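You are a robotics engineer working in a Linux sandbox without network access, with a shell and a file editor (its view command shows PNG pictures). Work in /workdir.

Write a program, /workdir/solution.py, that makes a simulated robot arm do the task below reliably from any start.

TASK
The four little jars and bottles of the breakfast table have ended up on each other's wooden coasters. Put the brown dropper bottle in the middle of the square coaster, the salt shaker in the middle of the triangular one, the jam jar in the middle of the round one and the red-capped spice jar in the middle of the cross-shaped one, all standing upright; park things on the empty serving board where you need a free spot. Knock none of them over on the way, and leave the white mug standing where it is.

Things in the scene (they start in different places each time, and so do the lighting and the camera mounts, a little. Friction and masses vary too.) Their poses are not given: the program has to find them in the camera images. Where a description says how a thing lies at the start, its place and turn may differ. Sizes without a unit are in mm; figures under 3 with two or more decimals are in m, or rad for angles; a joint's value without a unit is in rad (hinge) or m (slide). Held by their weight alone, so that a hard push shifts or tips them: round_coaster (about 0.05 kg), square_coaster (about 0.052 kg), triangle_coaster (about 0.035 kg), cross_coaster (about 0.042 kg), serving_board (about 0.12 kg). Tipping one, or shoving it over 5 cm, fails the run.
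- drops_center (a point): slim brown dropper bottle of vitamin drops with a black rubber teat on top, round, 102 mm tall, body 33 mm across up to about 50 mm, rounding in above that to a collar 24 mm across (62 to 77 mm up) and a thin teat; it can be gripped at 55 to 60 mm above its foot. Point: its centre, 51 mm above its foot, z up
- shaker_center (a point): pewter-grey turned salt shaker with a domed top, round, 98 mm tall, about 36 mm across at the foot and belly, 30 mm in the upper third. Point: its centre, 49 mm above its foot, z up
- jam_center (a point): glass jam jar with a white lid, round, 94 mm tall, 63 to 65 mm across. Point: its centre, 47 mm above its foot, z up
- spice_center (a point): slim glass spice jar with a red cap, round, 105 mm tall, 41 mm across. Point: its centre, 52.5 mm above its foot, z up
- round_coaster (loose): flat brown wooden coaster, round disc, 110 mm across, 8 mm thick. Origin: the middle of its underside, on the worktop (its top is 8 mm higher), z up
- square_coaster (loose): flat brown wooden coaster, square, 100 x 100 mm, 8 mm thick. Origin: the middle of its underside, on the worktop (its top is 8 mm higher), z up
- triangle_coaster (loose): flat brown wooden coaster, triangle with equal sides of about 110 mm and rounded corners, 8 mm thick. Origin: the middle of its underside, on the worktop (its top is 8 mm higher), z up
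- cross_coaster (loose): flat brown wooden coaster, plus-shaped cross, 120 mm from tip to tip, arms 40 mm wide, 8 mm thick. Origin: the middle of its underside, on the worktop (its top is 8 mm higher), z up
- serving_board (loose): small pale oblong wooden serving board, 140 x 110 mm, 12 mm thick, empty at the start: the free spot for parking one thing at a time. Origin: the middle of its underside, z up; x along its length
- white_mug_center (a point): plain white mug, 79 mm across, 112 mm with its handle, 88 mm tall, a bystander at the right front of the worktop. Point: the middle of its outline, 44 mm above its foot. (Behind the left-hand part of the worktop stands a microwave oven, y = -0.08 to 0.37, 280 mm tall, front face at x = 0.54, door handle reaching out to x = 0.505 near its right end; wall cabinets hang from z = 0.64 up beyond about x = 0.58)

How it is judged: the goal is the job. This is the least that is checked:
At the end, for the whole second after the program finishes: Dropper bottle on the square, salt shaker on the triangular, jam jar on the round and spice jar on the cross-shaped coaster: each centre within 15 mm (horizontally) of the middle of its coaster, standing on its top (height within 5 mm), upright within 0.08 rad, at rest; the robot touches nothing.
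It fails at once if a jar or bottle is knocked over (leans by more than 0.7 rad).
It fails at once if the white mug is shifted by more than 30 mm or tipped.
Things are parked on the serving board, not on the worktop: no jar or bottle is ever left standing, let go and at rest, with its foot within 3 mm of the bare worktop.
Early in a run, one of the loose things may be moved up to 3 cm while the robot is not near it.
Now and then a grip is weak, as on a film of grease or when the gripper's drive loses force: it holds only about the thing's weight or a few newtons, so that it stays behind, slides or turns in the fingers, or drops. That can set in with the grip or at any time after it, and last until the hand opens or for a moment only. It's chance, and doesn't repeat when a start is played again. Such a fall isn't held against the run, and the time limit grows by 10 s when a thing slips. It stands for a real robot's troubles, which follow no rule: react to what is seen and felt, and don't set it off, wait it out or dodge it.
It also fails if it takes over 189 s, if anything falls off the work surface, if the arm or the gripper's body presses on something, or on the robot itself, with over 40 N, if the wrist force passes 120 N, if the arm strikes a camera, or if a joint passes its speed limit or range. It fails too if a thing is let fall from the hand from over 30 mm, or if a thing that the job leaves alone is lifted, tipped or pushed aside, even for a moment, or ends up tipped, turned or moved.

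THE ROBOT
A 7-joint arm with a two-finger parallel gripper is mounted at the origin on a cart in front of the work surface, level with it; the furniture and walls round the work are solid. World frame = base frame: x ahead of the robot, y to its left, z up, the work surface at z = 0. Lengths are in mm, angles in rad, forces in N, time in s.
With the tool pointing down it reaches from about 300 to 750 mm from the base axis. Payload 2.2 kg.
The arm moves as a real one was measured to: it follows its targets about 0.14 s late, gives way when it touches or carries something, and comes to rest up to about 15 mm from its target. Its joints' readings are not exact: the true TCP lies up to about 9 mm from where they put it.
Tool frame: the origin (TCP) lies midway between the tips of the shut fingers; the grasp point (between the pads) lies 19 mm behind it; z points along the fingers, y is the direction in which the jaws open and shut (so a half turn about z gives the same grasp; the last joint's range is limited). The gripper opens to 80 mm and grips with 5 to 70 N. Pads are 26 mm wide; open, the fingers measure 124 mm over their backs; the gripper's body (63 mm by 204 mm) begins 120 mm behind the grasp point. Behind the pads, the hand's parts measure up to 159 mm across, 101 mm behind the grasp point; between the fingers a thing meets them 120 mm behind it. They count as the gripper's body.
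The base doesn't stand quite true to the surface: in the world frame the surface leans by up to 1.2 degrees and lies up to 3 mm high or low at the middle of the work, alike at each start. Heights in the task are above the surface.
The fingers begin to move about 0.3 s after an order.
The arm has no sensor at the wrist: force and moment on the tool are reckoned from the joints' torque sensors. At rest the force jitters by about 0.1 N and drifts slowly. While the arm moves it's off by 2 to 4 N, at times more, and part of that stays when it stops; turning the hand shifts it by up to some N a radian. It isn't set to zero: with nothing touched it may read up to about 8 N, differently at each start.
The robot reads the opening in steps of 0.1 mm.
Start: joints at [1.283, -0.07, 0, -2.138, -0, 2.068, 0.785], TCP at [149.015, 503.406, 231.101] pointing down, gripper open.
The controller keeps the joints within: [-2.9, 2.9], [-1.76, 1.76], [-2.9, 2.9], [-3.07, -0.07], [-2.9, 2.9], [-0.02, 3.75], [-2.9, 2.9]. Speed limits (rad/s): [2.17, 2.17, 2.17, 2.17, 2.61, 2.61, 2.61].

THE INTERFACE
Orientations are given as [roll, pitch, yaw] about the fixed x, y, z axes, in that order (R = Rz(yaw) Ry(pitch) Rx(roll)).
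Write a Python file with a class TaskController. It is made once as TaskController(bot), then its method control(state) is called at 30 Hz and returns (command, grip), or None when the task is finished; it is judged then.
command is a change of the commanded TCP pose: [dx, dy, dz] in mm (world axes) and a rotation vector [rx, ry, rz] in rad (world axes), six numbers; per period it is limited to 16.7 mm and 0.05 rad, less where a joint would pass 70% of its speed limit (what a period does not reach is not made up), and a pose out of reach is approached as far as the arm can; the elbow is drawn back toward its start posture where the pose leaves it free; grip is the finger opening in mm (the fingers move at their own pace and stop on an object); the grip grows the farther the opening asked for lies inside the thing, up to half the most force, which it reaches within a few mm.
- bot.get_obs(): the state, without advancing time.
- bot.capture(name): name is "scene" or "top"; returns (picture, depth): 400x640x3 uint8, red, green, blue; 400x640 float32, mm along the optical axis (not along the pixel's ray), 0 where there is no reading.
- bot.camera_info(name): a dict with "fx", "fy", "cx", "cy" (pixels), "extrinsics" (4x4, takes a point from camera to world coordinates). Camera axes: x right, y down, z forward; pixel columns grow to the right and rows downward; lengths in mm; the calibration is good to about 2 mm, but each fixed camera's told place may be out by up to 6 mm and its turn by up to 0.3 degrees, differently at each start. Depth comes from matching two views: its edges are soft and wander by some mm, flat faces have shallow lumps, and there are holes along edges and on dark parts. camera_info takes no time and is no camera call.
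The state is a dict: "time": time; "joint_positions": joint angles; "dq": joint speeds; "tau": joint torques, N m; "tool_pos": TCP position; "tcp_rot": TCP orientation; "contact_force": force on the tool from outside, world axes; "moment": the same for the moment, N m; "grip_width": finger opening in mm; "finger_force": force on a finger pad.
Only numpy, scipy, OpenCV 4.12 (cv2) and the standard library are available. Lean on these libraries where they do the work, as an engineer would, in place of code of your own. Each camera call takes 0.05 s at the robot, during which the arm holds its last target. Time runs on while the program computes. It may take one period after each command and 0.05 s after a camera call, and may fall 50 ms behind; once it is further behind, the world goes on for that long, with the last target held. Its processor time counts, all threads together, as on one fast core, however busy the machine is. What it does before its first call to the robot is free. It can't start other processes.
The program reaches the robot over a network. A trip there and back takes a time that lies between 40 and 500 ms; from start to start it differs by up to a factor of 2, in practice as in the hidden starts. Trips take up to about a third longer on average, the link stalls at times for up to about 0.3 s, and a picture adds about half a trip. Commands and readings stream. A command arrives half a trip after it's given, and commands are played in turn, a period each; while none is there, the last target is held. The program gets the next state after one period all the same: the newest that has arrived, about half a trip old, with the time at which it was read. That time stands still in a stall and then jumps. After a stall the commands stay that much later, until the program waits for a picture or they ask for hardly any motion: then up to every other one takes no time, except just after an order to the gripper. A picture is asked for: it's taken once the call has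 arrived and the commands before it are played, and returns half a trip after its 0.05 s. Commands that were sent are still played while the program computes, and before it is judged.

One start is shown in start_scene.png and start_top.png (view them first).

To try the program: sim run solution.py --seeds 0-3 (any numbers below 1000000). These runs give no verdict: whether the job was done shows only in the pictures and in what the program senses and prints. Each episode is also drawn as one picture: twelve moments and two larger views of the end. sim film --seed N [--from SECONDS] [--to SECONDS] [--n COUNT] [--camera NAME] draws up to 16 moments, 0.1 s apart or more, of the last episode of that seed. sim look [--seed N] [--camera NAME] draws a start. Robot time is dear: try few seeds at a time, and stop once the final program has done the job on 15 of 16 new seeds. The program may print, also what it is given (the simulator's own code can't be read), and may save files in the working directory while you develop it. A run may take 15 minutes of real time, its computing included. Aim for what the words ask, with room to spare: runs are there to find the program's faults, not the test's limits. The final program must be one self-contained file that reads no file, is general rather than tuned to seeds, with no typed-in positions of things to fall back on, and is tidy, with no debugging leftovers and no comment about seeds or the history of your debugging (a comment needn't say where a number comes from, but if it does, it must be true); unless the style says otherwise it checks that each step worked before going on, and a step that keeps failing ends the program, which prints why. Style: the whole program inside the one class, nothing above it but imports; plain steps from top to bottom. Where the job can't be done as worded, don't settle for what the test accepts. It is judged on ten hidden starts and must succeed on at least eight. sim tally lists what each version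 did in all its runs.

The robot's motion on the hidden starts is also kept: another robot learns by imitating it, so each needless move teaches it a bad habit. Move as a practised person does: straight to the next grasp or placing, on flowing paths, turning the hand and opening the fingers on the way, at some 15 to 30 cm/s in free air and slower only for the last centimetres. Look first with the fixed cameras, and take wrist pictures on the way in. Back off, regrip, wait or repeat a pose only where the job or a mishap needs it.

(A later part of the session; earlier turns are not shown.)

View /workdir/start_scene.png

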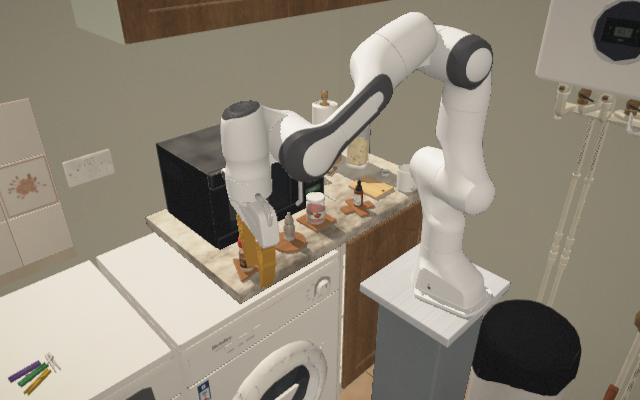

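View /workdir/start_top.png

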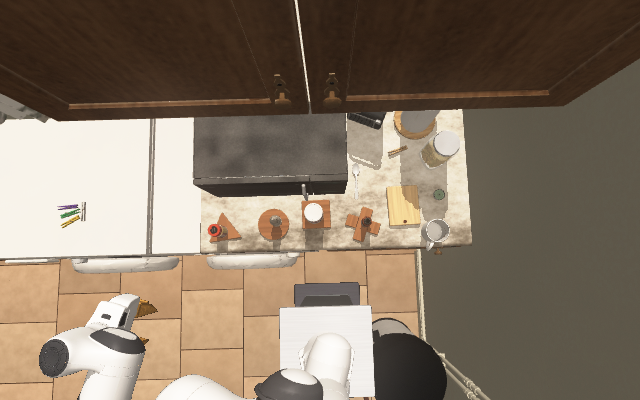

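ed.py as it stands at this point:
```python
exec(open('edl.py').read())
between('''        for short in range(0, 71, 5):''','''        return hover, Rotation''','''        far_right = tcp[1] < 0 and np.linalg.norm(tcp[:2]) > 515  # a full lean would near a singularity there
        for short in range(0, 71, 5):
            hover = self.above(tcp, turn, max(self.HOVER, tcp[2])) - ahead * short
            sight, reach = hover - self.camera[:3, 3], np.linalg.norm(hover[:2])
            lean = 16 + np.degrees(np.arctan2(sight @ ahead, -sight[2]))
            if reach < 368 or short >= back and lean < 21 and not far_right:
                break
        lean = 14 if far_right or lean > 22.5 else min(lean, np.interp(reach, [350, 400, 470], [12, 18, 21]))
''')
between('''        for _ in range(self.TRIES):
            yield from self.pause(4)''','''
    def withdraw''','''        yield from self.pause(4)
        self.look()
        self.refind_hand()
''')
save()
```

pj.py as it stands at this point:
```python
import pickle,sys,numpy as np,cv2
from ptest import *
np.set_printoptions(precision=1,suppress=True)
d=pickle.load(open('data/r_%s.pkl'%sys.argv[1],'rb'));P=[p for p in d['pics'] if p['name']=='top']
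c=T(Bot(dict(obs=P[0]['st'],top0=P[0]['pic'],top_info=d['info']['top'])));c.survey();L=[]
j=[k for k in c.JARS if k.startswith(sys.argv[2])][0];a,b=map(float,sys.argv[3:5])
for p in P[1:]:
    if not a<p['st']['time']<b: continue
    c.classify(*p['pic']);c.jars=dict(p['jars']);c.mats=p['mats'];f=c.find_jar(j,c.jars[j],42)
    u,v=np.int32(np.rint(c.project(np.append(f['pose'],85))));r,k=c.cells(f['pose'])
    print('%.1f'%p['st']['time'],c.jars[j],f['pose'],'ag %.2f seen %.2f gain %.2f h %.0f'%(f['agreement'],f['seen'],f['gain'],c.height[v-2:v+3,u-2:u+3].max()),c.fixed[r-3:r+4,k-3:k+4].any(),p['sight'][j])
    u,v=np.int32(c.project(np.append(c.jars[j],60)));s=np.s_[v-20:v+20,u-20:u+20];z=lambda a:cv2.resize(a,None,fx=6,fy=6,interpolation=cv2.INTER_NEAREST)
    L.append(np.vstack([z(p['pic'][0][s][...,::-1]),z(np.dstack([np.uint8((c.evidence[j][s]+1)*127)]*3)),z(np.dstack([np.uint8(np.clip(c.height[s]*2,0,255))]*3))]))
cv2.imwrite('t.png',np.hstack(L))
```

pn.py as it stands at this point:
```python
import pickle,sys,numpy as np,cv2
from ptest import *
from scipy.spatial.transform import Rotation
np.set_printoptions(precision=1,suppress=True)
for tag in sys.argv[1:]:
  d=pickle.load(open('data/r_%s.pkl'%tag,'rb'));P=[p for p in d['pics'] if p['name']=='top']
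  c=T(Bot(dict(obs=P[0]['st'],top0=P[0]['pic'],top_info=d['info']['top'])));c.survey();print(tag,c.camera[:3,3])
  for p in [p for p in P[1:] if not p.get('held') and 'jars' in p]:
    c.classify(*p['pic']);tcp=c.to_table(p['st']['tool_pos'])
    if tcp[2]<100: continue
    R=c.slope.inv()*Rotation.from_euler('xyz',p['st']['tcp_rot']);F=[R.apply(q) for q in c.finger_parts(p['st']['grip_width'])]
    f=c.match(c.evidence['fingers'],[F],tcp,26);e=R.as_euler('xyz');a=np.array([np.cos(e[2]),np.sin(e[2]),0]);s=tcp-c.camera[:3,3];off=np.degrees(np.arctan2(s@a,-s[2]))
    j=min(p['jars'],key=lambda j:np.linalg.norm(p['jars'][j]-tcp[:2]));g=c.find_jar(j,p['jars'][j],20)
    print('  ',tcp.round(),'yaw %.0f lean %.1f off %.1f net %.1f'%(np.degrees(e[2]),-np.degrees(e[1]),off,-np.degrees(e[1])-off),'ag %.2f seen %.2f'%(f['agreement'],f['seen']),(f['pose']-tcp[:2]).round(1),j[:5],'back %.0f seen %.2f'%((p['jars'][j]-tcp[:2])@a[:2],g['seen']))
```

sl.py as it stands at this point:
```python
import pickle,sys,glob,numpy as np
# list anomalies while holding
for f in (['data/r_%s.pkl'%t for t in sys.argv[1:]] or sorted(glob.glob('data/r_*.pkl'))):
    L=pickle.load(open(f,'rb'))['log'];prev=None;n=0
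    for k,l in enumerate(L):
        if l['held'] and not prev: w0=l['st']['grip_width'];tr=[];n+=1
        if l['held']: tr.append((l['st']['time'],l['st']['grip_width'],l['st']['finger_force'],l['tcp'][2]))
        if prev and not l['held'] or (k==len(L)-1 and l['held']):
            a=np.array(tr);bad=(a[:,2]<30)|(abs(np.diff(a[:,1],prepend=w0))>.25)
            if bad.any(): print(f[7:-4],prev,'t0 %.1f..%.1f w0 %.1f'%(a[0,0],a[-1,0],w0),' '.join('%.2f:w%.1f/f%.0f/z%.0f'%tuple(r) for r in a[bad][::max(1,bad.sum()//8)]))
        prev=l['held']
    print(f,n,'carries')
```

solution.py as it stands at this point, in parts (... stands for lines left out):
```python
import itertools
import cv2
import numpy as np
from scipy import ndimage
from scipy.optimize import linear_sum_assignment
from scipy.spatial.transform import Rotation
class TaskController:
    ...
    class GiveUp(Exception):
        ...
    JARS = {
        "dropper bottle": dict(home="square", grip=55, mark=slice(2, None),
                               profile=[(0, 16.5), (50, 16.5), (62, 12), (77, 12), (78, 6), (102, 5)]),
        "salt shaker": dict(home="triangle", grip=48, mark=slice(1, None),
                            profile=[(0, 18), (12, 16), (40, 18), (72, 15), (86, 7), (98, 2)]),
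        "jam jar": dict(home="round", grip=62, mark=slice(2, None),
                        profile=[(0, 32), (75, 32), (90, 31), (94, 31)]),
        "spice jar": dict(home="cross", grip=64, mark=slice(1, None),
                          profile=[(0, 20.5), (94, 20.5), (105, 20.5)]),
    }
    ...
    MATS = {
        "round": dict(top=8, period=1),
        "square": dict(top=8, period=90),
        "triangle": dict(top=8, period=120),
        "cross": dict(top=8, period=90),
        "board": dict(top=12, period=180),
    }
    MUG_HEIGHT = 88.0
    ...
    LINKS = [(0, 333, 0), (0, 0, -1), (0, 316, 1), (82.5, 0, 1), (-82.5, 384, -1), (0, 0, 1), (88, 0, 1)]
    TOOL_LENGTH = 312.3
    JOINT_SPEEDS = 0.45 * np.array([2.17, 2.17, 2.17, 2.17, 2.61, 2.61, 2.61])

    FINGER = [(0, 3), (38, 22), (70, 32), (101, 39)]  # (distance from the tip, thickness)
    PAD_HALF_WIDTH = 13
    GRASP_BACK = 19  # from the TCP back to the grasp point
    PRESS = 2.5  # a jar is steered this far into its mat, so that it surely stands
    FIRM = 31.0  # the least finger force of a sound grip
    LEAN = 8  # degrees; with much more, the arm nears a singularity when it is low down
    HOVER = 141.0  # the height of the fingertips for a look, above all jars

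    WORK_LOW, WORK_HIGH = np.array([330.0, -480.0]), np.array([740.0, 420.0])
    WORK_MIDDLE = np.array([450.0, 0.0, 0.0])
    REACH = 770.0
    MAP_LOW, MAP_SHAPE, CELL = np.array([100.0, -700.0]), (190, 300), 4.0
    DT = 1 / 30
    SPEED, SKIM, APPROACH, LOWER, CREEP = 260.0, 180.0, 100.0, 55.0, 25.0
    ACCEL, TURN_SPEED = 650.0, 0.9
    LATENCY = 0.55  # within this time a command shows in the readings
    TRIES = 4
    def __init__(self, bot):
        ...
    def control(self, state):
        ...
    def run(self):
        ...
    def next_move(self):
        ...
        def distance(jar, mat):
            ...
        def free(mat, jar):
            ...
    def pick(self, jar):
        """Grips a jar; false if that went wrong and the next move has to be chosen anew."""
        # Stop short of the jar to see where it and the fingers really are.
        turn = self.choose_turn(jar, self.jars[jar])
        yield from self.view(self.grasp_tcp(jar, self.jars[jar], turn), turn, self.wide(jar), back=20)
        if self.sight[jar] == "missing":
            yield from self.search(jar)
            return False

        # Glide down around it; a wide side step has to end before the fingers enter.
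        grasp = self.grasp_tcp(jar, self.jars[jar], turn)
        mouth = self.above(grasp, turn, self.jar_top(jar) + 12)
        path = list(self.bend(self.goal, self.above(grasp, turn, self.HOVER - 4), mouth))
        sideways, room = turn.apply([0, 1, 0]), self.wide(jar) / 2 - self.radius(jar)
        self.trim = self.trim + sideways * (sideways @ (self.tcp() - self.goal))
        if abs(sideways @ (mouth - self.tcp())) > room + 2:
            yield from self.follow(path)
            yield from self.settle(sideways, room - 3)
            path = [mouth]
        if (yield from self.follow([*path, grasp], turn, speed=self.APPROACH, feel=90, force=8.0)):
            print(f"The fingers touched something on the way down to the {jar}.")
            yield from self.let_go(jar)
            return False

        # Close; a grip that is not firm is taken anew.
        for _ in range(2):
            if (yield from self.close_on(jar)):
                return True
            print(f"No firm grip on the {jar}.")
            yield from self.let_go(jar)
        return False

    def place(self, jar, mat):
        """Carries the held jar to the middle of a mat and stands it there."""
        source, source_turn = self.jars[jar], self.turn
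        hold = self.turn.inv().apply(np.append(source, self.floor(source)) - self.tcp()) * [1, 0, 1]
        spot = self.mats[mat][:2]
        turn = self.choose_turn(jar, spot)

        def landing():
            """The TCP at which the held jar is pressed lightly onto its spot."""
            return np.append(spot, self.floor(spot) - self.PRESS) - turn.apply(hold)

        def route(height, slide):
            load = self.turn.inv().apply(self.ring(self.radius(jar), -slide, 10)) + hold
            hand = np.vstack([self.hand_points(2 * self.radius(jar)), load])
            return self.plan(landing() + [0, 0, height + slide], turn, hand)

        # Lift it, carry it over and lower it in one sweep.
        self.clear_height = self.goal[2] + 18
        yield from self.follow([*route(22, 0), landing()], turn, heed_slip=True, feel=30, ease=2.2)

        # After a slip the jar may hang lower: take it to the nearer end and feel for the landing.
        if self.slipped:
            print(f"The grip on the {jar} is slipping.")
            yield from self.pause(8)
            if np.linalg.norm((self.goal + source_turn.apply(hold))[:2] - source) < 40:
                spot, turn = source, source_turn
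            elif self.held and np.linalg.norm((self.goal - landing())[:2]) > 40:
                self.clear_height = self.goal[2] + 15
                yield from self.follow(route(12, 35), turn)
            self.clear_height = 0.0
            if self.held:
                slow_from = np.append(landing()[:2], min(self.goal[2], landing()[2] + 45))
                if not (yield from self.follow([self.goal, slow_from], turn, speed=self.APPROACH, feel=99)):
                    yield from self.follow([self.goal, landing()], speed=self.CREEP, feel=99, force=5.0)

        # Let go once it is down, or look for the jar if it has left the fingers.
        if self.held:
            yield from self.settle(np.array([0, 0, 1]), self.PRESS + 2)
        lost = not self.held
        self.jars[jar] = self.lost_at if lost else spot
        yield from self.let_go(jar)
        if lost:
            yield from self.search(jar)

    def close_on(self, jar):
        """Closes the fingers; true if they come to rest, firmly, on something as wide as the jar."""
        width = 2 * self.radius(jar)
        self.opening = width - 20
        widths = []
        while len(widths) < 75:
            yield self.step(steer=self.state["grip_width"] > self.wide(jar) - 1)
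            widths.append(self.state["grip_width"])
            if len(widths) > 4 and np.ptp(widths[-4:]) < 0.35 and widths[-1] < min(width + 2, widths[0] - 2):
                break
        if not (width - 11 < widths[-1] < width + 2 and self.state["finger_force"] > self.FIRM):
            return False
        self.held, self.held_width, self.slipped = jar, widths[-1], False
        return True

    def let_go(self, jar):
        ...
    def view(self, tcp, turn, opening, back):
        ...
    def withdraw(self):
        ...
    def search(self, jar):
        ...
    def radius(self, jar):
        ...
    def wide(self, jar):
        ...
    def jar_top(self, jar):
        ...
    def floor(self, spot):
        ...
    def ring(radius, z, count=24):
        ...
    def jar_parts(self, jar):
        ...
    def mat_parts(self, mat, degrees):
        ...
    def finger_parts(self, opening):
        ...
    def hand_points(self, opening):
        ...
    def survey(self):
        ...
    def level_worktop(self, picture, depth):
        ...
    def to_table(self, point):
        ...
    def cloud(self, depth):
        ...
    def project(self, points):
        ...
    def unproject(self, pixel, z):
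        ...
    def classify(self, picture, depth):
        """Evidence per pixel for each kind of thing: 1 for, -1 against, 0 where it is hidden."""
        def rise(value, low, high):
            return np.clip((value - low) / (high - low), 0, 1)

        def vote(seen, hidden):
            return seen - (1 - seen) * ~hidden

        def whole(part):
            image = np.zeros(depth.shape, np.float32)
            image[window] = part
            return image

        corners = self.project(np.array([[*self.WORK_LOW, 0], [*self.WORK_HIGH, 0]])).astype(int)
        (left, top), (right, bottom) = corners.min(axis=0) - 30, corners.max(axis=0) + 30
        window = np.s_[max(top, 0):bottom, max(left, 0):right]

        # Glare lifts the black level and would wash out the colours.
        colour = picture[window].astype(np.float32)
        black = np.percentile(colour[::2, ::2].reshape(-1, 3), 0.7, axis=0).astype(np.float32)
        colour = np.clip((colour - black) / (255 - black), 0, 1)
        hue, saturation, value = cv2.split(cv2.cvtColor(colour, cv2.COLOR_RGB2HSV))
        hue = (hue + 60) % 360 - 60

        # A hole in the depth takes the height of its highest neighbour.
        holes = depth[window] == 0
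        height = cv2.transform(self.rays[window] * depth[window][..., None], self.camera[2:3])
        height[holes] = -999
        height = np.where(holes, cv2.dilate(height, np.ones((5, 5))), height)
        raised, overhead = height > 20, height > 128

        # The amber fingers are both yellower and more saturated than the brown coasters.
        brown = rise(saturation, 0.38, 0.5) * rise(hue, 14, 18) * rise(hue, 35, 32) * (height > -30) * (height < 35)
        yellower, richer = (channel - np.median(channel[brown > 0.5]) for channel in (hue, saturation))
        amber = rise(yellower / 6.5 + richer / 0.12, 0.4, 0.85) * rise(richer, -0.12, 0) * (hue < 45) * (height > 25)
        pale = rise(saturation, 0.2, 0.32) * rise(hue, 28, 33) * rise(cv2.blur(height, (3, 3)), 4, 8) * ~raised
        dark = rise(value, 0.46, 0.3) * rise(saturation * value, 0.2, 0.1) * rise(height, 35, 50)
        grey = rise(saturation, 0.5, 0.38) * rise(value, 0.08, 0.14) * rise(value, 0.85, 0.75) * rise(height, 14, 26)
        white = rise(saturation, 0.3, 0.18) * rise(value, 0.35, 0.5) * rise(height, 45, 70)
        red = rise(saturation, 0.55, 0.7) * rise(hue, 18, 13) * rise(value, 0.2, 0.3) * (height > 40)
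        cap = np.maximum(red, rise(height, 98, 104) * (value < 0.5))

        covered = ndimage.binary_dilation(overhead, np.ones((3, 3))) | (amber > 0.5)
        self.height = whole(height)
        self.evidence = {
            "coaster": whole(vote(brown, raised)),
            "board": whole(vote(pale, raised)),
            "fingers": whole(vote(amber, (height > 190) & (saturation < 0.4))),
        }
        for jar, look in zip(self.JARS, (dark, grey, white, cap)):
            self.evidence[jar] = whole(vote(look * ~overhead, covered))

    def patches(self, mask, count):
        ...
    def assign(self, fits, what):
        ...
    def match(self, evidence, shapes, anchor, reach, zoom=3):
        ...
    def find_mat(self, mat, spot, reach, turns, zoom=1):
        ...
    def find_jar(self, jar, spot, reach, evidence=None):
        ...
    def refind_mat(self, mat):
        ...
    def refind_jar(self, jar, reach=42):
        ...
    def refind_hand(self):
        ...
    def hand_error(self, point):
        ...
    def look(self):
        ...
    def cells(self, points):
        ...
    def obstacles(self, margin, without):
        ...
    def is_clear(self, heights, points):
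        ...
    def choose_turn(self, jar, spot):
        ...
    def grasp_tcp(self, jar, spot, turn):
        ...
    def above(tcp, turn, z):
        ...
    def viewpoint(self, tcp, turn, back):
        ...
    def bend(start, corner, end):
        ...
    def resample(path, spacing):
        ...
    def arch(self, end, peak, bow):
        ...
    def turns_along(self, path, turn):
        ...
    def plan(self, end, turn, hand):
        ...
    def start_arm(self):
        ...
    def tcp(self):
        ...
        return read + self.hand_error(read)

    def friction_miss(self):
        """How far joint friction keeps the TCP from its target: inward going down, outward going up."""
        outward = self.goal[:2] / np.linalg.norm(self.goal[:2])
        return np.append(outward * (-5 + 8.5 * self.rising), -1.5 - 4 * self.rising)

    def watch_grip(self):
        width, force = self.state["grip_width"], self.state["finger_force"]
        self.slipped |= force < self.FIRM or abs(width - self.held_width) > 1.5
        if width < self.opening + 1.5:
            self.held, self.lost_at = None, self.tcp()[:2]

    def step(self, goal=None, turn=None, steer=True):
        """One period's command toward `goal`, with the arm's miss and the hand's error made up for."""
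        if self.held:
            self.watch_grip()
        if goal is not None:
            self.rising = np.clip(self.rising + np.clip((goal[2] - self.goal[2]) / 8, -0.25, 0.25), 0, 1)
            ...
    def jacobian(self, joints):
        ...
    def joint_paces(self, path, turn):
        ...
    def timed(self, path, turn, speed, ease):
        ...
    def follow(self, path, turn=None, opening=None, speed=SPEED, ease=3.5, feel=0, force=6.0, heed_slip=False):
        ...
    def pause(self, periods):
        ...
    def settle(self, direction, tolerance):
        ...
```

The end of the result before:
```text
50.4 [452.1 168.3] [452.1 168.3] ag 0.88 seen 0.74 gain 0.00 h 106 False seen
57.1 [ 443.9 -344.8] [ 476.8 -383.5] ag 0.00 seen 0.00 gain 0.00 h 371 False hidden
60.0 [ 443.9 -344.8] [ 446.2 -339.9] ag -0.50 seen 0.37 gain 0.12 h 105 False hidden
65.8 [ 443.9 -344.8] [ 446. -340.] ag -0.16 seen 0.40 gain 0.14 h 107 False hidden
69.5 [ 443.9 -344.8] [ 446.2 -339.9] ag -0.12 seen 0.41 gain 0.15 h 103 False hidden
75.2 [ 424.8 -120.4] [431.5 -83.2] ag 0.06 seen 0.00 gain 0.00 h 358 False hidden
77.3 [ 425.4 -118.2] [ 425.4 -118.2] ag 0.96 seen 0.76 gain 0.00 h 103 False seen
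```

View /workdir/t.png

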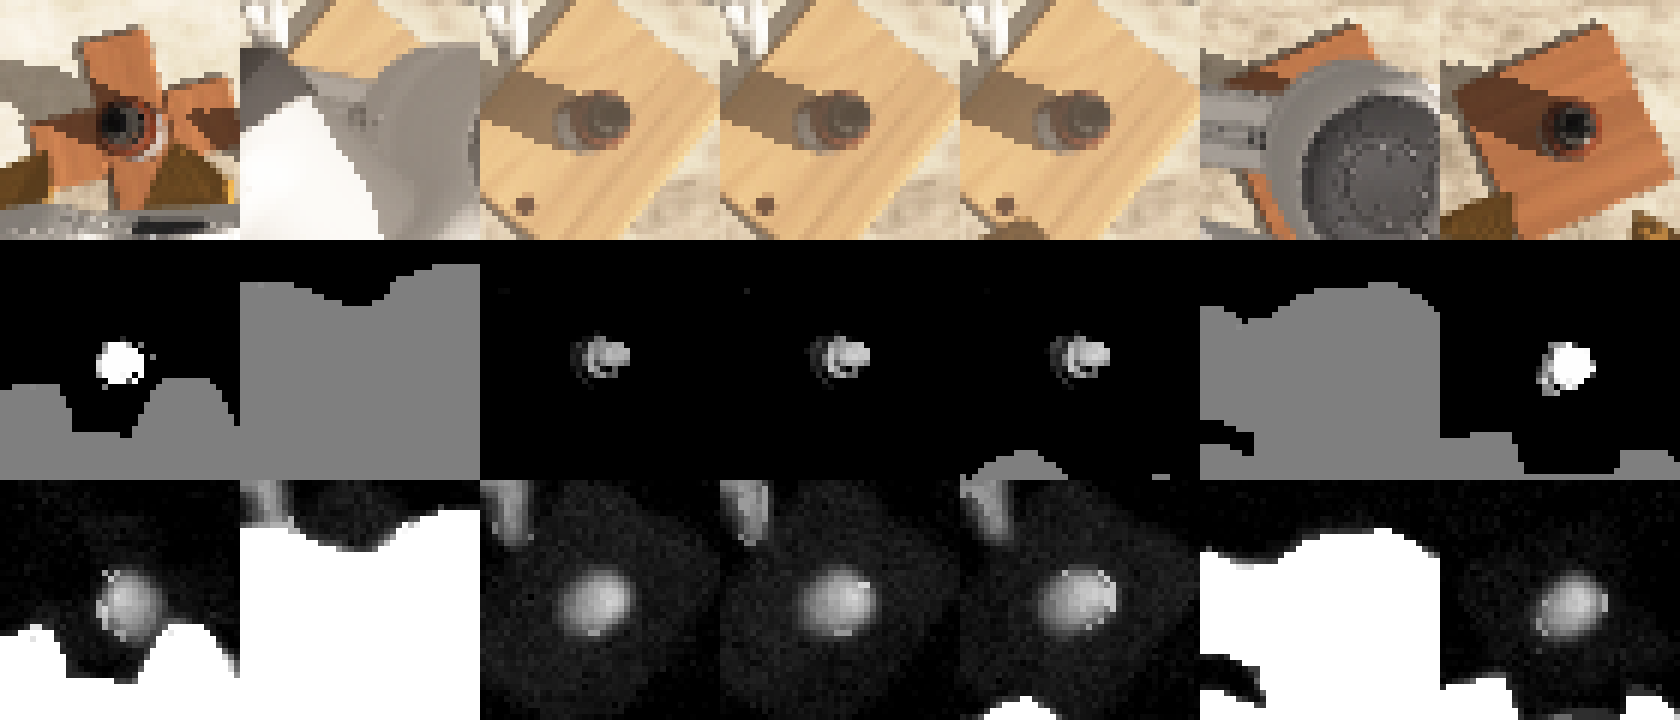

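```bash
cd /workdir && cat > pg.py <<'E'
import pickle,glob,numpy as np,cv2
L=[]
for f in sorted(glob.glob('data/g*.pkl')):
    d=pickle.load(open(f,'rb'));L.append(d['top0'][0][60:290,150:520,::-1])
d=pickle.load(open('data/r_37972.pkl','rb'));L.append(d['pics'][0]['pic'][0][60:290,150:520,::-1]);L.append(d['pics'][-2]['pic'][0][60:290,150:520,::-1])
while len(L)%5:L.append(L[0]*0)
cv2.imwrite('t.png',np.vstack([np.hstack(L[i:i+5]) for i in range(0,len(L),5)]))
E
python3 pg.py; cat ptest.py
```

View /workdir/t.png

```text
import pickle,glob,numpy as np,cv2,time,sys
from solution import TaskController as T
class Bot:
    def __init__(s,d): s.d=d
    def get_obs(s): return s.d['obs']
    def capture(s,n): return s.d['top0']
    def camera_info(s,n): return s.d['top_info']
def draw(c,im,Z=2,box=(145,265,180,490)):
    o=cv2.resize(im[box[0]:box[1],box[2]:box[3],::-1],None,fx=Z,fy=Z,interpolation=cv2.INTER_CUBIC)
    def pl(P,col): cv2.polylines(o,[cv2.convexHull(np.int32(((c.project(P)-[box[2],box[0]]+.5)*Z-.5)*16))],True,col,1,cv2.LINE_AA,4)
    for m,p in c.mats.items():
        for q in c.mat_parts(m,p[2]): pl(q+[p[0],p[1],c.MATS[m]['top']],(255,0,0))
    for j,p in c.jars.items():
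        for q in c.jar_parts(j): pl(q+[p[0],p[1],8],(0,200,0))
    return o
if __name__=='__main__':
  L=[]
  for f in sorted(glob.glob('data/g*.pkl')):
    d=pickle.load(open(f,'rb'));c=T(Bot(d));t=time.process_time()
    try: c.survey()
    except T.GiveUp as e: print(f,e);continue
    t=time.process_time()-t
    s=''
    for j in c.JARS:
        r=c.find_jar(j,c.jars[j],40); s+=' %s(%d,%d) %.2f/%.2f'%(j[:5],*c.jars[j],r['agreement'],r['seen'])
    for m,p in c.mats.items():
        r=c.find_mat(m,p[:2],30,[p[2]],2); s+=' %s(%d,%d) %.2f/%.2f'%(m[:2],*p[:2],r['agreement'],r['seen'])
    print('%.2f'%t,s);L.append(draw(c,d['top0'][0]))
  while len(L)%3:L.append(L[0]*0)
  cv2.imwrite('t.png',np.vstack([np.hstack(L[i:i+3]) for i in range(0,len(L),3)]))
```

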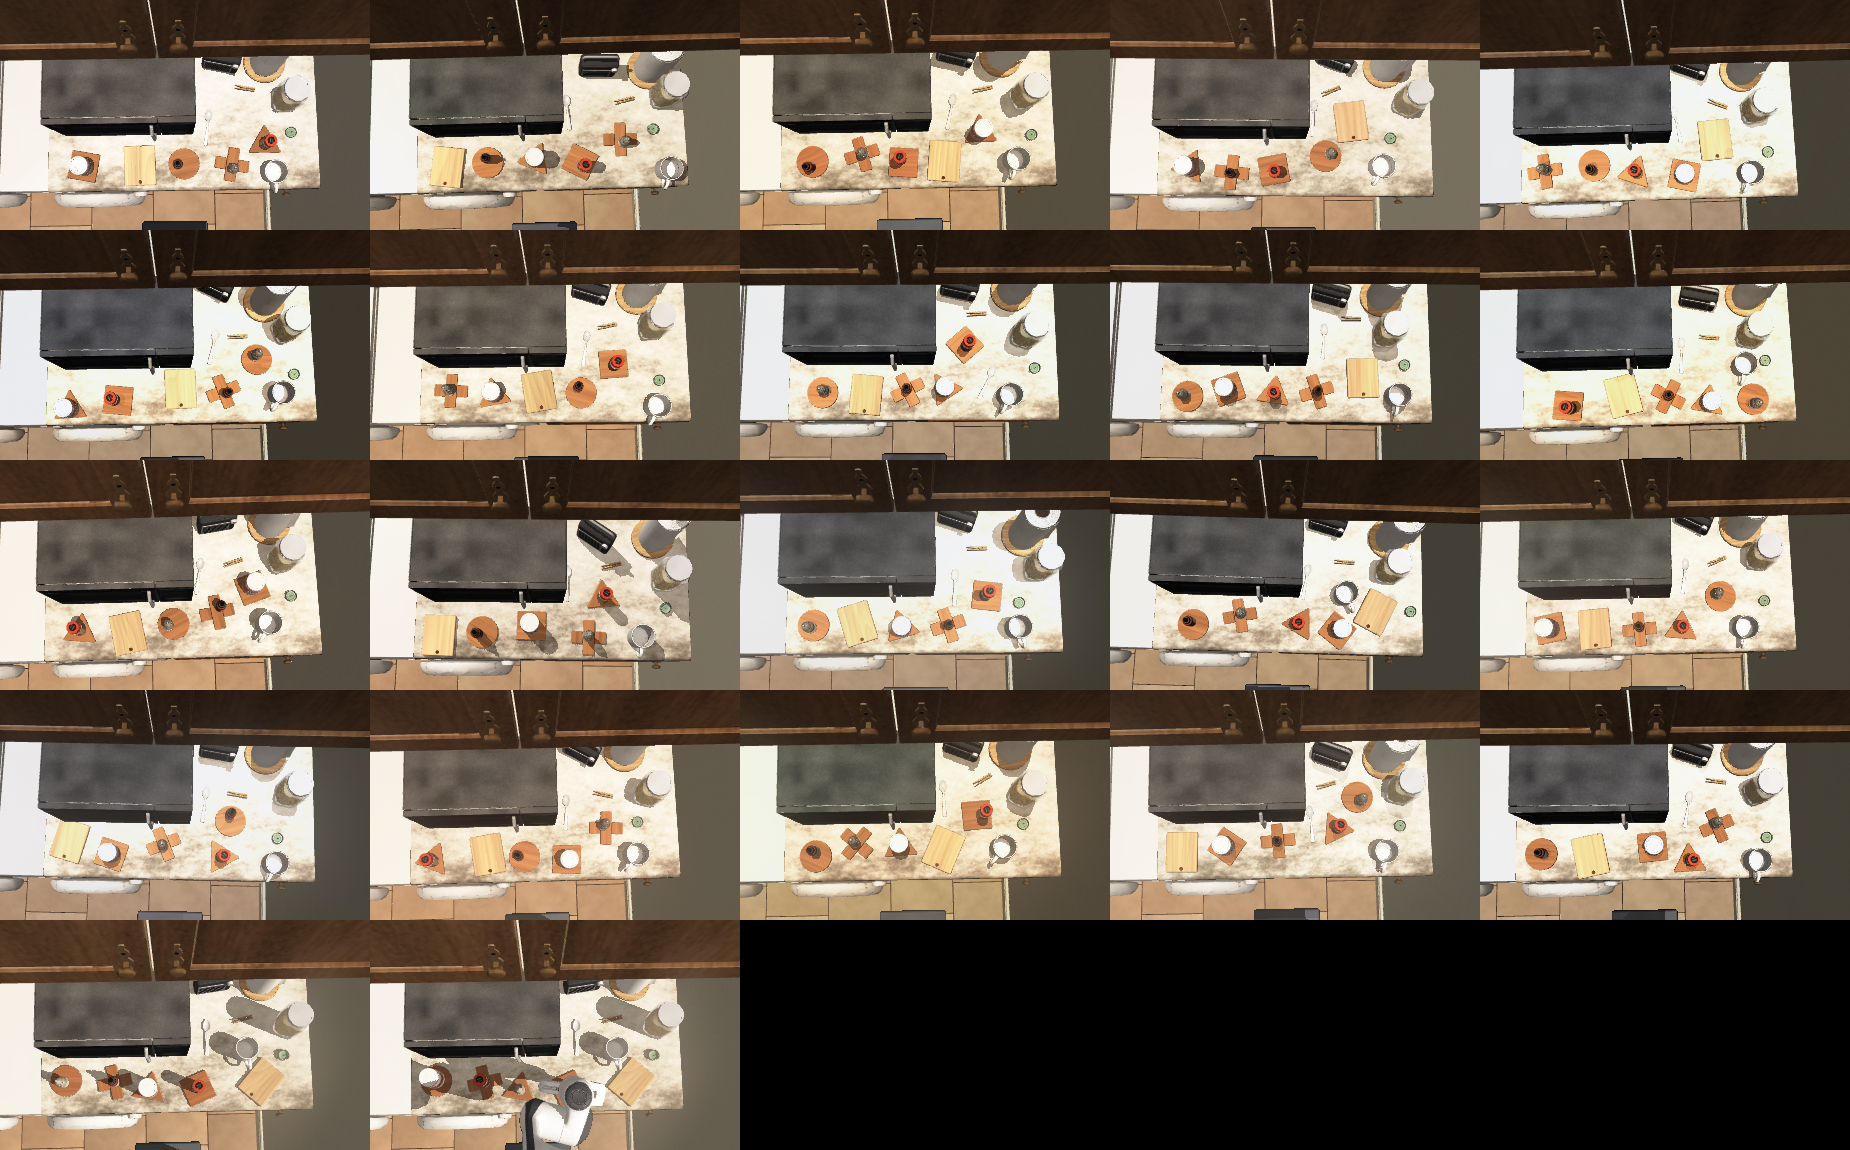

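```bash
cd /workdir && cat > pg.py <<'E'
import pickle,glob,numpy as np,cv2
ims=[pickle.load(open(f,'rb'))['top0'][0] for f in sorted(glob.glob('data/g*.pkl'))]
d=pickle.load(open('data/r_37972.pkl','rb'));ims+=[d['pics'][0]['pic'][0],d['pics'][-2]['pic'][0]]
L=[]
for im in ims:
    dk=im.min(2)
    e=cv2.blur(cv2.erode(dk,np.ones((71,71))),(61,61))
    a=cv2.applyColorMap(np.uint8(np.clip(dk*2.,0,255)),cv2.COLORMAP_TURBO)[::2,::2];b=cv2.applyColorMap(np.uint8(np.clip(e*2.,0,255)),cv2.COLORMAP_TURBO)[::2,::2].copy()
    cv2.rectangle(b,(100,88),(222,125),(255,255,255));L.append(np.vstack([a,b]))
    print(e[215,205:450:30])
while len(L)%6:L.append(L[0]*0)
cv2.imwrite('t.png',np.vstack([np.hstack(L[i:i+6]) for i in range(0,len(L),6)]))
E
python3 pg.py
```

View /workdir/t.png

```text
[13 11 11 10  8 12 20 25 29]
[ 6  4  3  5  8 10 17 22 23]
[ 4  4  7 10 11 14 22 25 23]
[13  9  7  8 10 13 24 34 36]
[ 4  3  3  4  5 11 26 37 38]
[ 7  6  5  6  5  6  8 17 26]
[10 10 11 10  8  8 13 20 26]
[10 10  8  6  5  7 13 21 26]
[ 7  7  8  7  5  5 13 25 30]
[ 5  4  4  4  4  8 20 27 28]
[ 7  7  8  9  9  8 11 23 36]
[ 6  4  4  5  6  7 15 26 33]
[44 41 40 39 40 44 49 51 48]
[ 5  2  4  6  6 10 22 27 24]
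[40 35 32 30 29 29 30 33 36]
[41 40 40 40 42 46 50 53 55]
[36 34 31 30 33 40 46 50 53]
[34 31 30 31 32 36 41 43 44]
[41 36 34 32 33 38 46 50 53]
[ 4  5  8 10  9 10 18 26 31]
[12 10  9 11 14 18 39 60 67]
[13 12 11 11 14 22 43 63 71]
```

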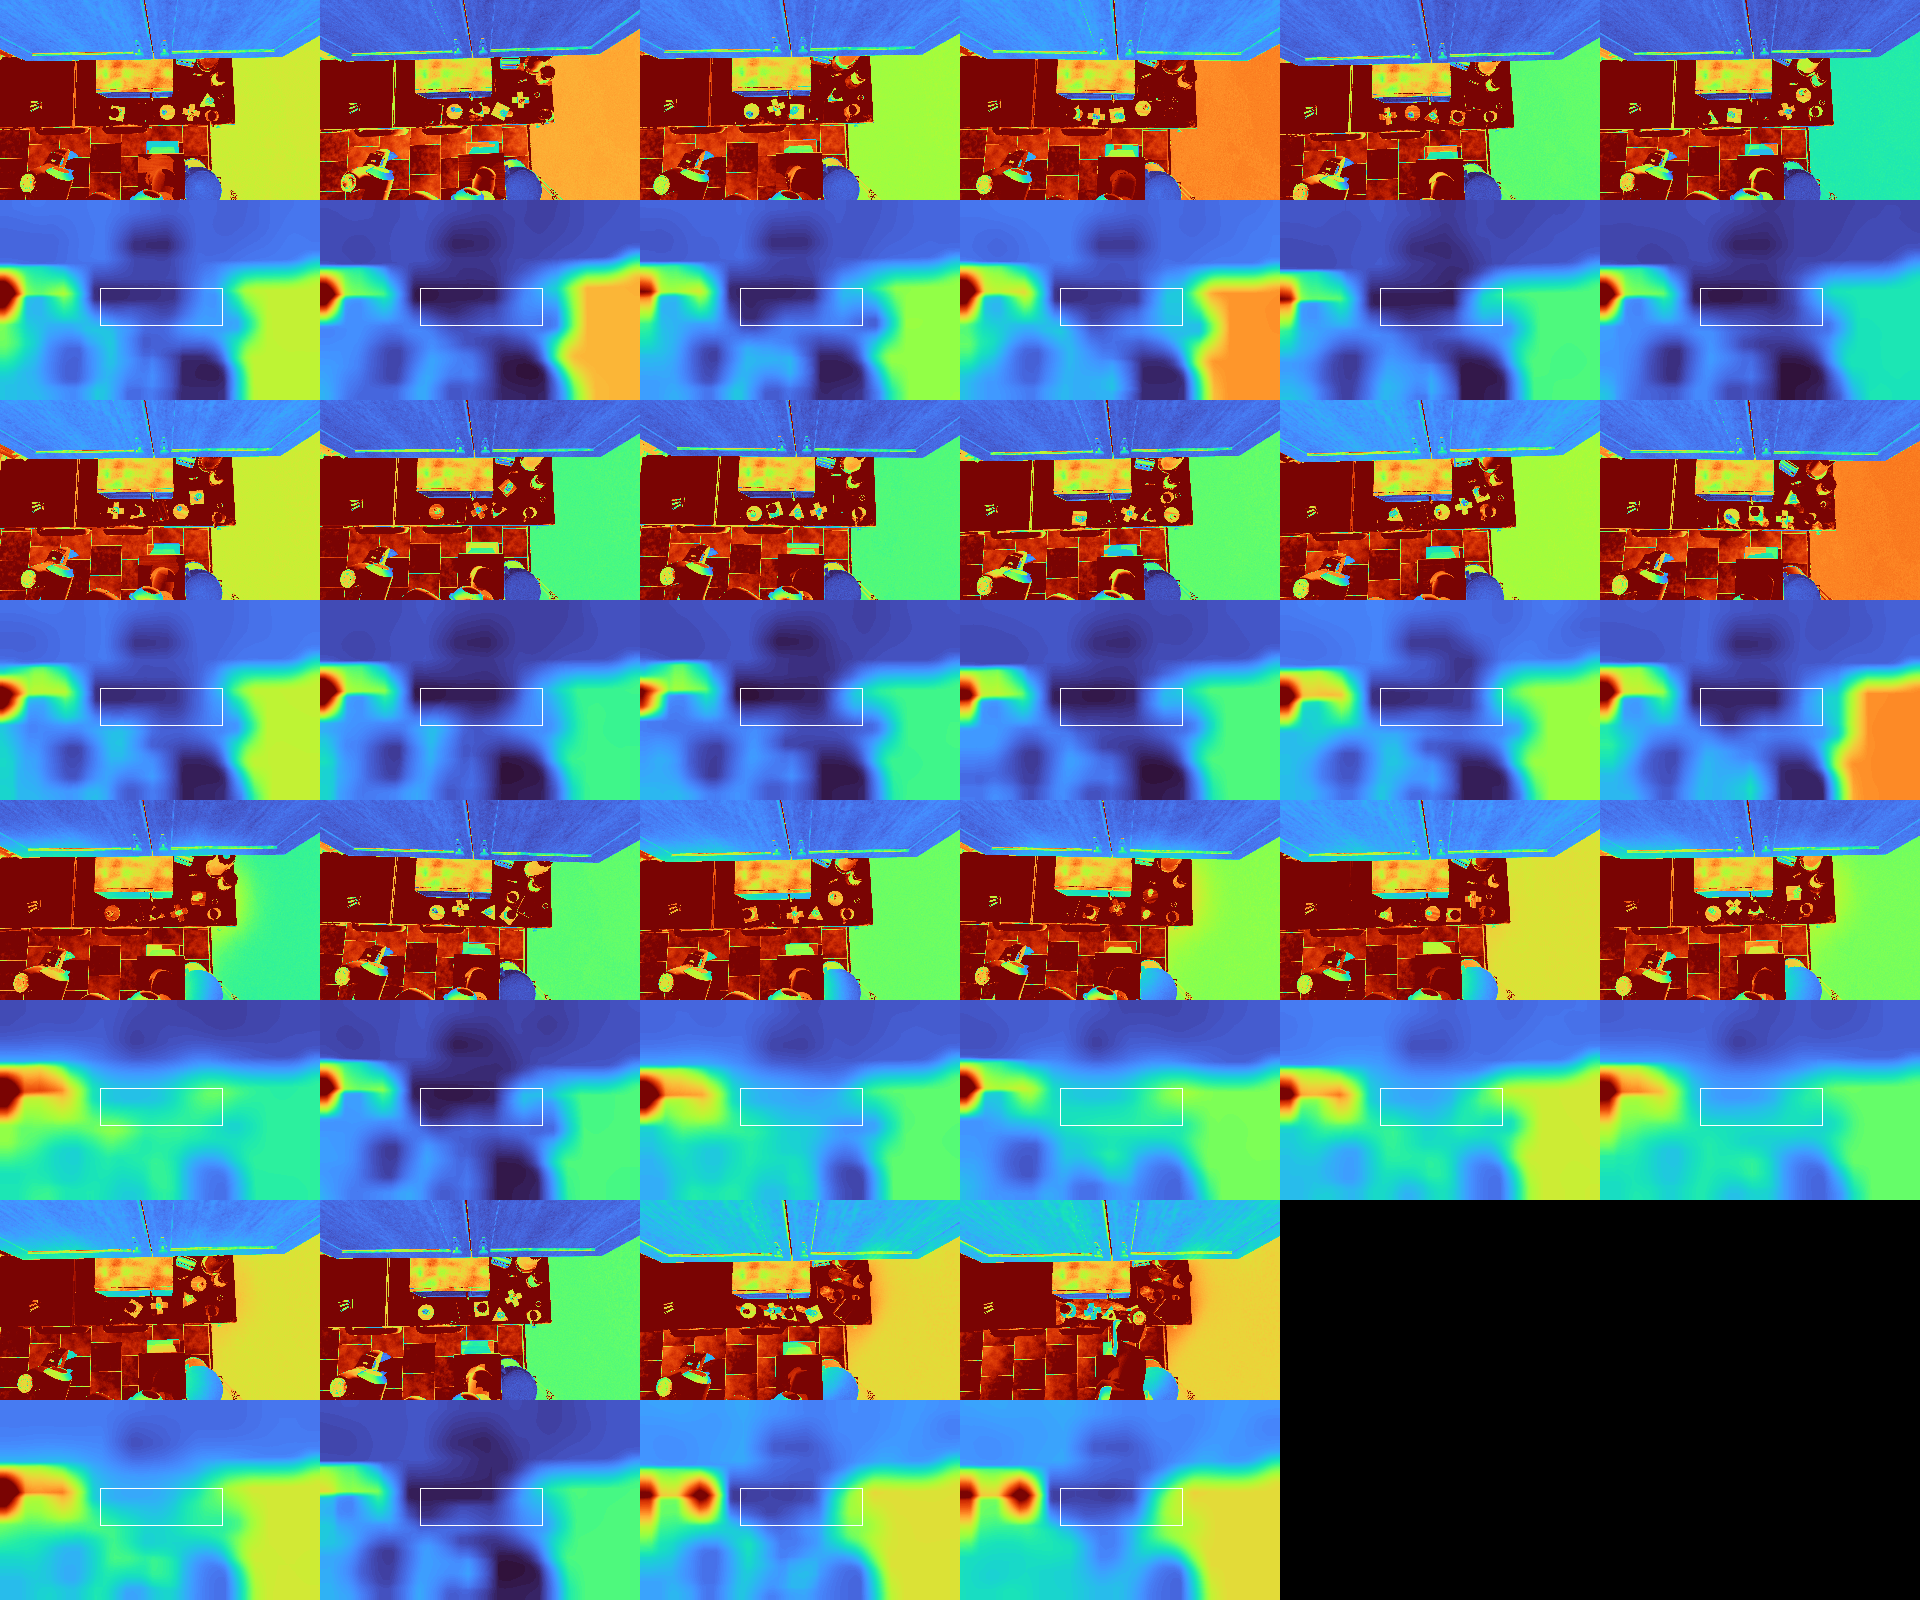

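```bash
cd /workdir && cat > pb.py <<'E'
import pickle,glob,numpy as np,cv2
from ptest import *
np.set_printoptions(precision=2,suppress=True,linewidth=200)
S=[]
for f in sorted(glob.glob('data/g*.pkl')):
    d=pickle.load(open(f,'rb'));c=T(Bot(d));c.survey();S.append((f[5:-4],c,d['top0'][0],dict(c.jars),c.evidence['coaster'].copy(),dict(c.mats)))
for tag,idx in(('37972',(0,3,-5,-4,-1)),('35752',(2,6,-1))):
  d=pickle.load(open('data/r_%s.pkl'%tag,'rb'));P=d['pics']
  for i in idx:
    c=T(Bot(dict(obs=P[0]['st'],top0=P[0]['pic'],top_info=d['info']['top'])));c.survey();p=P[i];c.classify(*p['pic']);S.append((tag,c,p['pic'][0],p.get('jars',c.jars),c.evidence['coaster'].copy(),dict(c.mats)))
W=np.s_[110:285,150:490]
def glob_(im): return np.full(im.shape[:2],np.percentile(im[W].min(2),.7),'f')
def dark(im): return cv2.blur(cv2.erode(im.min(2),np.ones((71,71))),(61,61)).astype('f')
def bloom(th,sg):
    def f(im):
        b=cv2.GaussianBlur(np.clip((im.astype('f').mean(2)-th)/(255-th),0,1),(0,0),sg)+.01
        return b*np.percentile((im.min(2)/b)[W],.5)
    return f
for name,fn in [('glob',glob_),('dark',dark)]+[('bloom%d_%d'%a,bloom(*a)) for a in((150,25),(150,40),(150,60),(200,25),(200,40),(200,60))]:
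    dv=[];cs=[];sp=[]
    for tag,c,im,jars,ev,mats in S:
        b=fn(im)[...,None];H=cv2.cvtColor(np.clip((im-b)/(255-b),0,1).astype('f'),cv2.COLOR_RGB2HSV)
        u,v=np.int32(np.rint(c.project(np.append(jars['dropper bottle'],90))));dv.append(np.median(H[v-2:v+3,u-2:u+3,2]))
        m=cv2.erode(np.uint8(ev>0),np.ones((3,3)));r=[]
        for k,p in mats.items():
            if k=='board':continue
            u,v=np.int32(c.project(np.append(p[:2],8)));s=np.s_[v-16:v+16,u-16:u+16]
            if m[s].sum()>20:r.append(np.median(H[s][m[s]>0][:,1]))
        cs+=r;sp.append(np.ptp(r))
    print(name,'dropper',np.percentile(dv,[0,25,50,75,90,100]),'sat',np.percentile(cs,[0,10,50,90,100]),'spread',np.percentile(sp,[50,90,100]))
E
python3 pb.py
```

```text
glob dropper [0.04 0.07 0.1  0.17 0.21 0.35] sat [0.55 0.59 0.64 0.67 0.71] spread [0.01 0.05 0.06]
dark dropper [0.05 0.08 0.1  0.13 0.15 0.22] sat [0.56 0.63 0.65 0.69 0.76] spread [0.04 0.07 0.11]
bloom150_25 dropper [0.   0.05 0.07 0.1  0.14 0.32] sat [0.56 0.63 0.66 0.73 0.8 ] spread [0.04 0.08 0.12]
bloom150_40 dropper [0.04 0.06 0.08 0.1  0.16 0.34] sat [0.55 0.62 0.65 0.7  0.76] spread [0.03 0.07 0.09]
bloom150_60 dropper [0.04 0.07 0.1  0.13 0.15 0.35] sat [0.55 0.62 0.64 0.69 0.73] spread [0.02 0.06 0.08]
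bloom200_25 dropper [0.   0.06 0.08 0.1  0.19 0.35] sat [0.55 0.62 0.65 0.73 0.79] spread [0.06 0.11 0.15]
bloom200_40 dropper [0.04 0.06 0.08 0.11 0.19 0.36] sat [0.55 0.62 0.64 0.69 0.75] spread [0.05 0.09 0.11]
bloom200_60 dropper [0.04 0.07 0.1  0.13 0.18 0.36] sat [0.55 0.62 0.64 0.68 0.73] spread [0.02 0.07 0.09]
```

```bash
cd /workdir && cp solution.py v5a.py && cat > ed.py <<'E'
exec(open('edl.py').read())
between('''        # Glare lifts the black level''','''        hue, saturation, value =''','''        # Glare around bright areas lifts the black level and would wash out the colours.
        darkest = np.minimum.reduce(cv2.split(picture))
        black = np.float32(cv2.blur(cv2.erode(darkest, np.ones((71, 71))), (61, 61))[window])[..., None]
        colour = np.clip((picture[window] - black) / (256 - black), 0, 1)
''')
rep('''        self.trim = self.trim + sideways * (sideways @ (self.tcp() - self.goal))
        if abs(sideways @ (mouth - self.tcp())) > room + 2:''','''        if abs(sideways @ (mouth - self.goal)) > room - 1:''')
rep('self.PRESS + 2)','self.PRESS + 4.5)')
rep('PRESS = 2.5','PRESS = 2.0')
rep('-1.5 - 4 * self.rising','-0.5 - 5 * self.rising')
rep('self.opening = width - 20','self.opening = width - 23')
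rep('width - 11 < widths','width - 12 < widths')
rep('''        self.held, self.held_width, self.slipped = jar, widths[-1], False
''','''        self.held, self.held_width, self.firm_at, self.slipped = jar, widths[-1], self.state["time"], False
''')
between('''    def watch_grip''','''        if width < self.opening''','''    def watch_grip(self):
        """Notes a slip (a weak grip for more than an instant, or a changed width) and the loss of the jar."""
        width = self.state["grip_width"]
        if self.state["finger_force"] > self.FIRM:
            self.firm_at = self.state["time"]
        self.slipped |= self.state["time"] - self.firm_at > 0.09 or abs(width - self.held_width) > 5
''')
save()
E
python3 ed.py; cat > pq.py <<'E'
import pickle,glob,numpy as np,cv2,importlib,sys
from ptest import Bot
T=importlib.import_module(sys.argv[1]).TaskController
np.set_printoptions(precision=2,suppress=True,linewidth=200)
D=[pickle.load(open(f,'rb')) for f in sorted(glob.glob('data/g*.pkl'))]
seen={int(d['top_info']['extrinsics'][0][3]*100) for d in D}
for f in sorted(glob.glob('data/r_*.pkl')):
    if int(f[7:-4]) in seen: continue
    d=pickle.load(open(f,'rb'));D.append(dict(obs=d['pics'][0]['st'],top0=d['pics'][0]['pic'],top_info=d['info']['top']))
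R=[]
for d in D:
    c=T(Bot(d));c.survey();r=[]
    for j in c.JARS: f=c.find_jar(j,c.jars[j],40);r+=[f['agreement'],f['seen']]
    for m,p in c.mats.items(): r.append(c.find_mat(m,p[:2],30,[p[2]],2)['agreement'])
    u,v=np.int32(c.project(np.append(c.mats['board'][:2],12)));s=np.s_[v-10:v+10,u-10:u+10]
    H=cv2.cvtColor(np.float32(d['top0'][0][s])/255,cv2.COLOR_RGB2HSV).reshape(-1,3)
    u,v=np.int32(c.project(np.append(c.mats['round'][:2],12)));s2=np.s_[v-12:v+12,u-12:u+12]
    H2=cv2.cvtColor(np.float32(d['top0'][0][s2])/255,cv2.COLOR_RGB2HSV).reshape(-1,3)
    r+=[c.evidence['coaster'][s].mean()];R.append(r)
    if len(sys.argv)>2: print(np.array(r),np.median(H,0),np.median(H2,0))
print(np.percentile(R,[0,10,50,100],axis=0))
E
python3 pq.py v5a; python3 pq.py solution v; python3 pj.py 37972 drop 49 80; python3 pn.py 35752 37972
```

```text
[[ 0.7   0.7   0.48  0.66  0.94  0.89  0.89  0.82  0.9   0.81  0.77  0.85  0.74 -1.  ]
 [ 0.76  0.72  0.72  0.8   0.96  0.91  0.91  0.84  0.92  0.86  0.83  0.86  0.78 -1.  ]
 [ 0.85  0.76  0.9   0.84  0.97  0.92  0.95  0.87  0.94  0.9   0.9   0.91  0.85 -0.99]
 [ 0.97  0.82  0.98  0.91  0.99  0.95  0.99  0.91  0.98  0.97  0.97  0.96  0.9  -0.53]]
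[ 0.82  0.74  0.87  0.84  0.97  0.91  0.98  0.9   0.95  0.88  0.95  0.91  0.78 -0.99] [40.    0.35  0.97] [24.92  0.59  0.78]
[ 0.95  0.76  0.85  0.8   0.97  0.91  0.96  0.88  0.97  0.96  0.85  0.9   0.87 -0.99] [41.02  0.39  0.97] [25.91  0.61  0.84]
[ 0.83  0.75  0.98  0.86  0.96  0.9   0.96  0.9   0.97  0.98  0.94  0.94  0.9  -0.99] [40.37  0.43  0.97] [22.77  0.64  0.81]
[ 0.89  0.77  0.93  0.85  0.98  0.92  0.97  0.88  0.96  0.95  0.78  0.95  0.8  -0.35] [33.67  0.4   0.95] [24.37  0.6   0.78]
[ 0.73  0.71  0.9   0.84  0.97  0.92  0.91  0.83  0.94  0.86  0.96  0.86  0.88 -1.  ] [53.68  0.29  0.95] [26.72  0.58  0.91]
[ 0.79  0.75  0.66  0.79  0.99  0.95  0.89  0.85  0.91  0.92  0.91  0.91  0.87 -1.  ] [52.21  0.32  0.95] [25.35  0.63  0.85]
[ 0.9   0.8   0.77  0.81  0.97  0.93  0.99  0.92  0.96  0.89  0.96  0.85  0.77 -0.95] [36.7   0.44  0.91] [25.85  0.61  0.85]
[ 0.82  0.78  0.82  0.81  0.97  0.92  0.96  0.88  0.92  0.93  0.83  0.92  0.86 -1.  ] [45.16  0.38  0.95] [27.83  0.57  0.92]
[ 0.85  0.76  0.81  0.83  0.96  0.91  0.94  0.87  0.93  0.9   0.96  0.92  0.88 -0.79] [40.    0.39  0.95] [25.85  0.62  0.8 ]
[ 0.71  0.7   0.79  0.63  0.97  0.92  0.94  0.85  0.95  0.94  0.94  0.95  0.85 -0.99] [55.07  0.31  0.95] [25.14  0.63  0.84]
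[ 0.81  0.75  0.96  0.85  0.94  0.89  0.97  0.88  0.96  0.89  0.88  0.94  0.87 -0.91] [36.42  0.42  0.94] [24.31  0.62  0.75]
[ 0.87  0.76  0.95  0.86  0.97  0.91  0.97  0.87  0.96  0.92  0.91  0.91  0.83 -1.  ] [39.57  0.38  0.98] [24.74  0.61  0.76]
[ 0.6   0.71  0.85  0.71  0.97  0.91  0.91  0.84  0.95  0.93  0.79  0.93  0.85 -1.  ] [44.72  0.34  0.94] [26.46  0.54  0.89]
[ 0.78  0.77  0.98  0.9   0.97  0.93  0.97  0.89  0.93  0.89  0.96  0.87  0.86 -0.92] [36.25  0.4   0.95] [24.41  0.61  0.78]
[ 0.8   0.73  0.65  0.72  0.97  0.92  0.94  0.86  0.94  0.96  0.89  0.98  0.82 -0.72] [35.51  0.4   0.95] [25.45  0.61  0.85]
[ 0.84  0.74  0.95  0.84  0.98  0.93  0.96  0.88  0.97  0.88  0.97  0.93  0.85 -0.99] [51.29  0.26  0.95] [27.41  0.49  0.91]
50.4 [452.1 168.3] [452.1 167.7] ag 0.84 seen 0.73 gain 0.00 h 106 False seen
57.1 [ 443.9 -344.8] [ 476.8 -383.5] ag 0.00 seen 0.00 gain 0.00 h 371 False hidden
60.0 [ 443.9 -344.8] [ 445.9 -340.5] ag 0.13 seen 0.42 gain 0.14 h 105 False hidden
65.8 [ 443.9 -344.8] [ 445.8 -337.4] ag 0.71 seen 0.40 gain 0.28 h 107 False hidden
69.5 [ 443.9 -344.8] [ 445.9 -340.5] ag 0.27 seen 0.47 gain 0.15 h 103 False hidden
75.2 [ 424.8 -120.4] [431.5 -83.2] ag 0.05 seen 0.00 gain 0.00 h 358 False hidden
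77.3 [ 425.4 -118.2] [ 425.  -118.6] ag 0.95 seen 0.74 gain 0.00 h 103 False seen
35752 [ 343.3  -45.7 1394.5]
   [451.  14. 132.] yaw -0 lean 18.7 off 4.9 net 13.8 ag 0.99 seen 0.42 [-4.   1.3] salt  back 11 seen 0.86
   [ 428. -189.  139.] yaw -15 lean 18.8 off 5.4 net 13.4 ag 0.96 seen 0.41 [-1.6  1.6] spice back 1 seen 0.57
   [ 426. -191.  138.] yaw -15 lean 18.1 off 5.3 net 12.8 ag 0.93 seen 0.38 [-0.6  2.1] spice back 3 seen 0.55
   [474. 332. 135.] yaw 4 lean 19.2 off 7.1 net 12.1 ag 0.70 seen 0.24 [-8.1 -1. ] salt  back 3 seen 0.31
   [ 519. -211.  145.] yaw -12 lean 7.4 off 9.4 net -2.0 ag 0.00 seen 0.00 [-17.7  23.5] dropp back 59 seen 0.00
   [432. 195. 125.] yaw 3 lean 17.7 off 4.6 net 13.1 ag 0.90 seen 0.34 [-5.4 -0.8] jam j back -3 seen 0.62
   [475. 335. 139.] yaw 4 lean 19.3 off 7.2 net 12.1 ag 0.70 seen 0.23 [-7.8 -2.3] dropp back 2 seen 0.25
   [351. 145. 191.] yaw 2 lean 7.8 off 0.7 net 7.1 ag 0.75 seen 0.02 [-2.7 -0.3] dropp back 80 seen 0.74
37972 [ 355.4  -25.  1383.3]
   [420. 344. 142.] yaw 4 lean 19.2 off 4.2 net 15.0 ag 0.91 seen 0.47 [-8.  -6.4] salt  back 33 seen 0.67
   [407.  48. 145.] yaw 2 lean 17.5 off 2.5 net 15.0 ag 0.91 seen 0.47 [-5.8 -3.6] jam j back 18 seen 0.93
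   [ 376. -310.  141.] yaw -12 lean 13.7 off 3.7 net 10.0 ag 0.85 seen 0.14 [-2.3 -0.3] salt  back 77 seen 0.42
   [ 381. -317.  138.] yaw -12 lean 12.9 off 3.9 net 9.0 ag 0.82 seen 0.11 [-0.5 -1. ] salt  back 73 seen 0.41
   [ 381. -340.  138.] yaw 8 lean 12.8 off -0.9 net 13.7 ag 0.03 seen 0.40 [-0.1  1.4] salt  back 75 seen 0.38
   [429. 168. 143.] yaw 2 lean 18.9 off 3.8 net 15.1 ag 0.92 seen 0.45 [-7.1 -4.9] dropp back 23 seen 0.73
   [ 406. -117.  140.] yaw -8 lean 17.5 off 2.9 net 14.6 ag 0.92 seen 0.45 [-3.9 -1.3] spice back 21 seen 0.88
   [ 370. -323.  141.] yaw -13 lean 13.6 off 3.7 net 9.9 ag 0.81 seen 0.14 [-1.5 -0.1] dropp back 76 seen 0.47
   [ 373. -112.  139.] yaw -10 lean 14.7 off 1.5 net 13.3 ag 0.89 seen 0.37 [-4.7 -1.5] dropp back 52 seen 0.74
Traceback (most recent call last):
  File "/workdir/pq.py", line 12, in <module>
    c=T(Bot(d));c.survey();r=[]
                ~~~~~~~~^^
  File "/workdir/solution.py", line 335, in survey
    self.jars = dict(zip(self.JARS, self.assign(fits, "jars")))
                                    ~~~~~~~~~~~^^^^^^^^^^^^^^
  File "/workdir/solution.py", line 452, in assign
    raise self.GiveUp(f"the {what} cannot be recognised")
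solution.TaskController.GiveUp: the jars cannot be recognised
```

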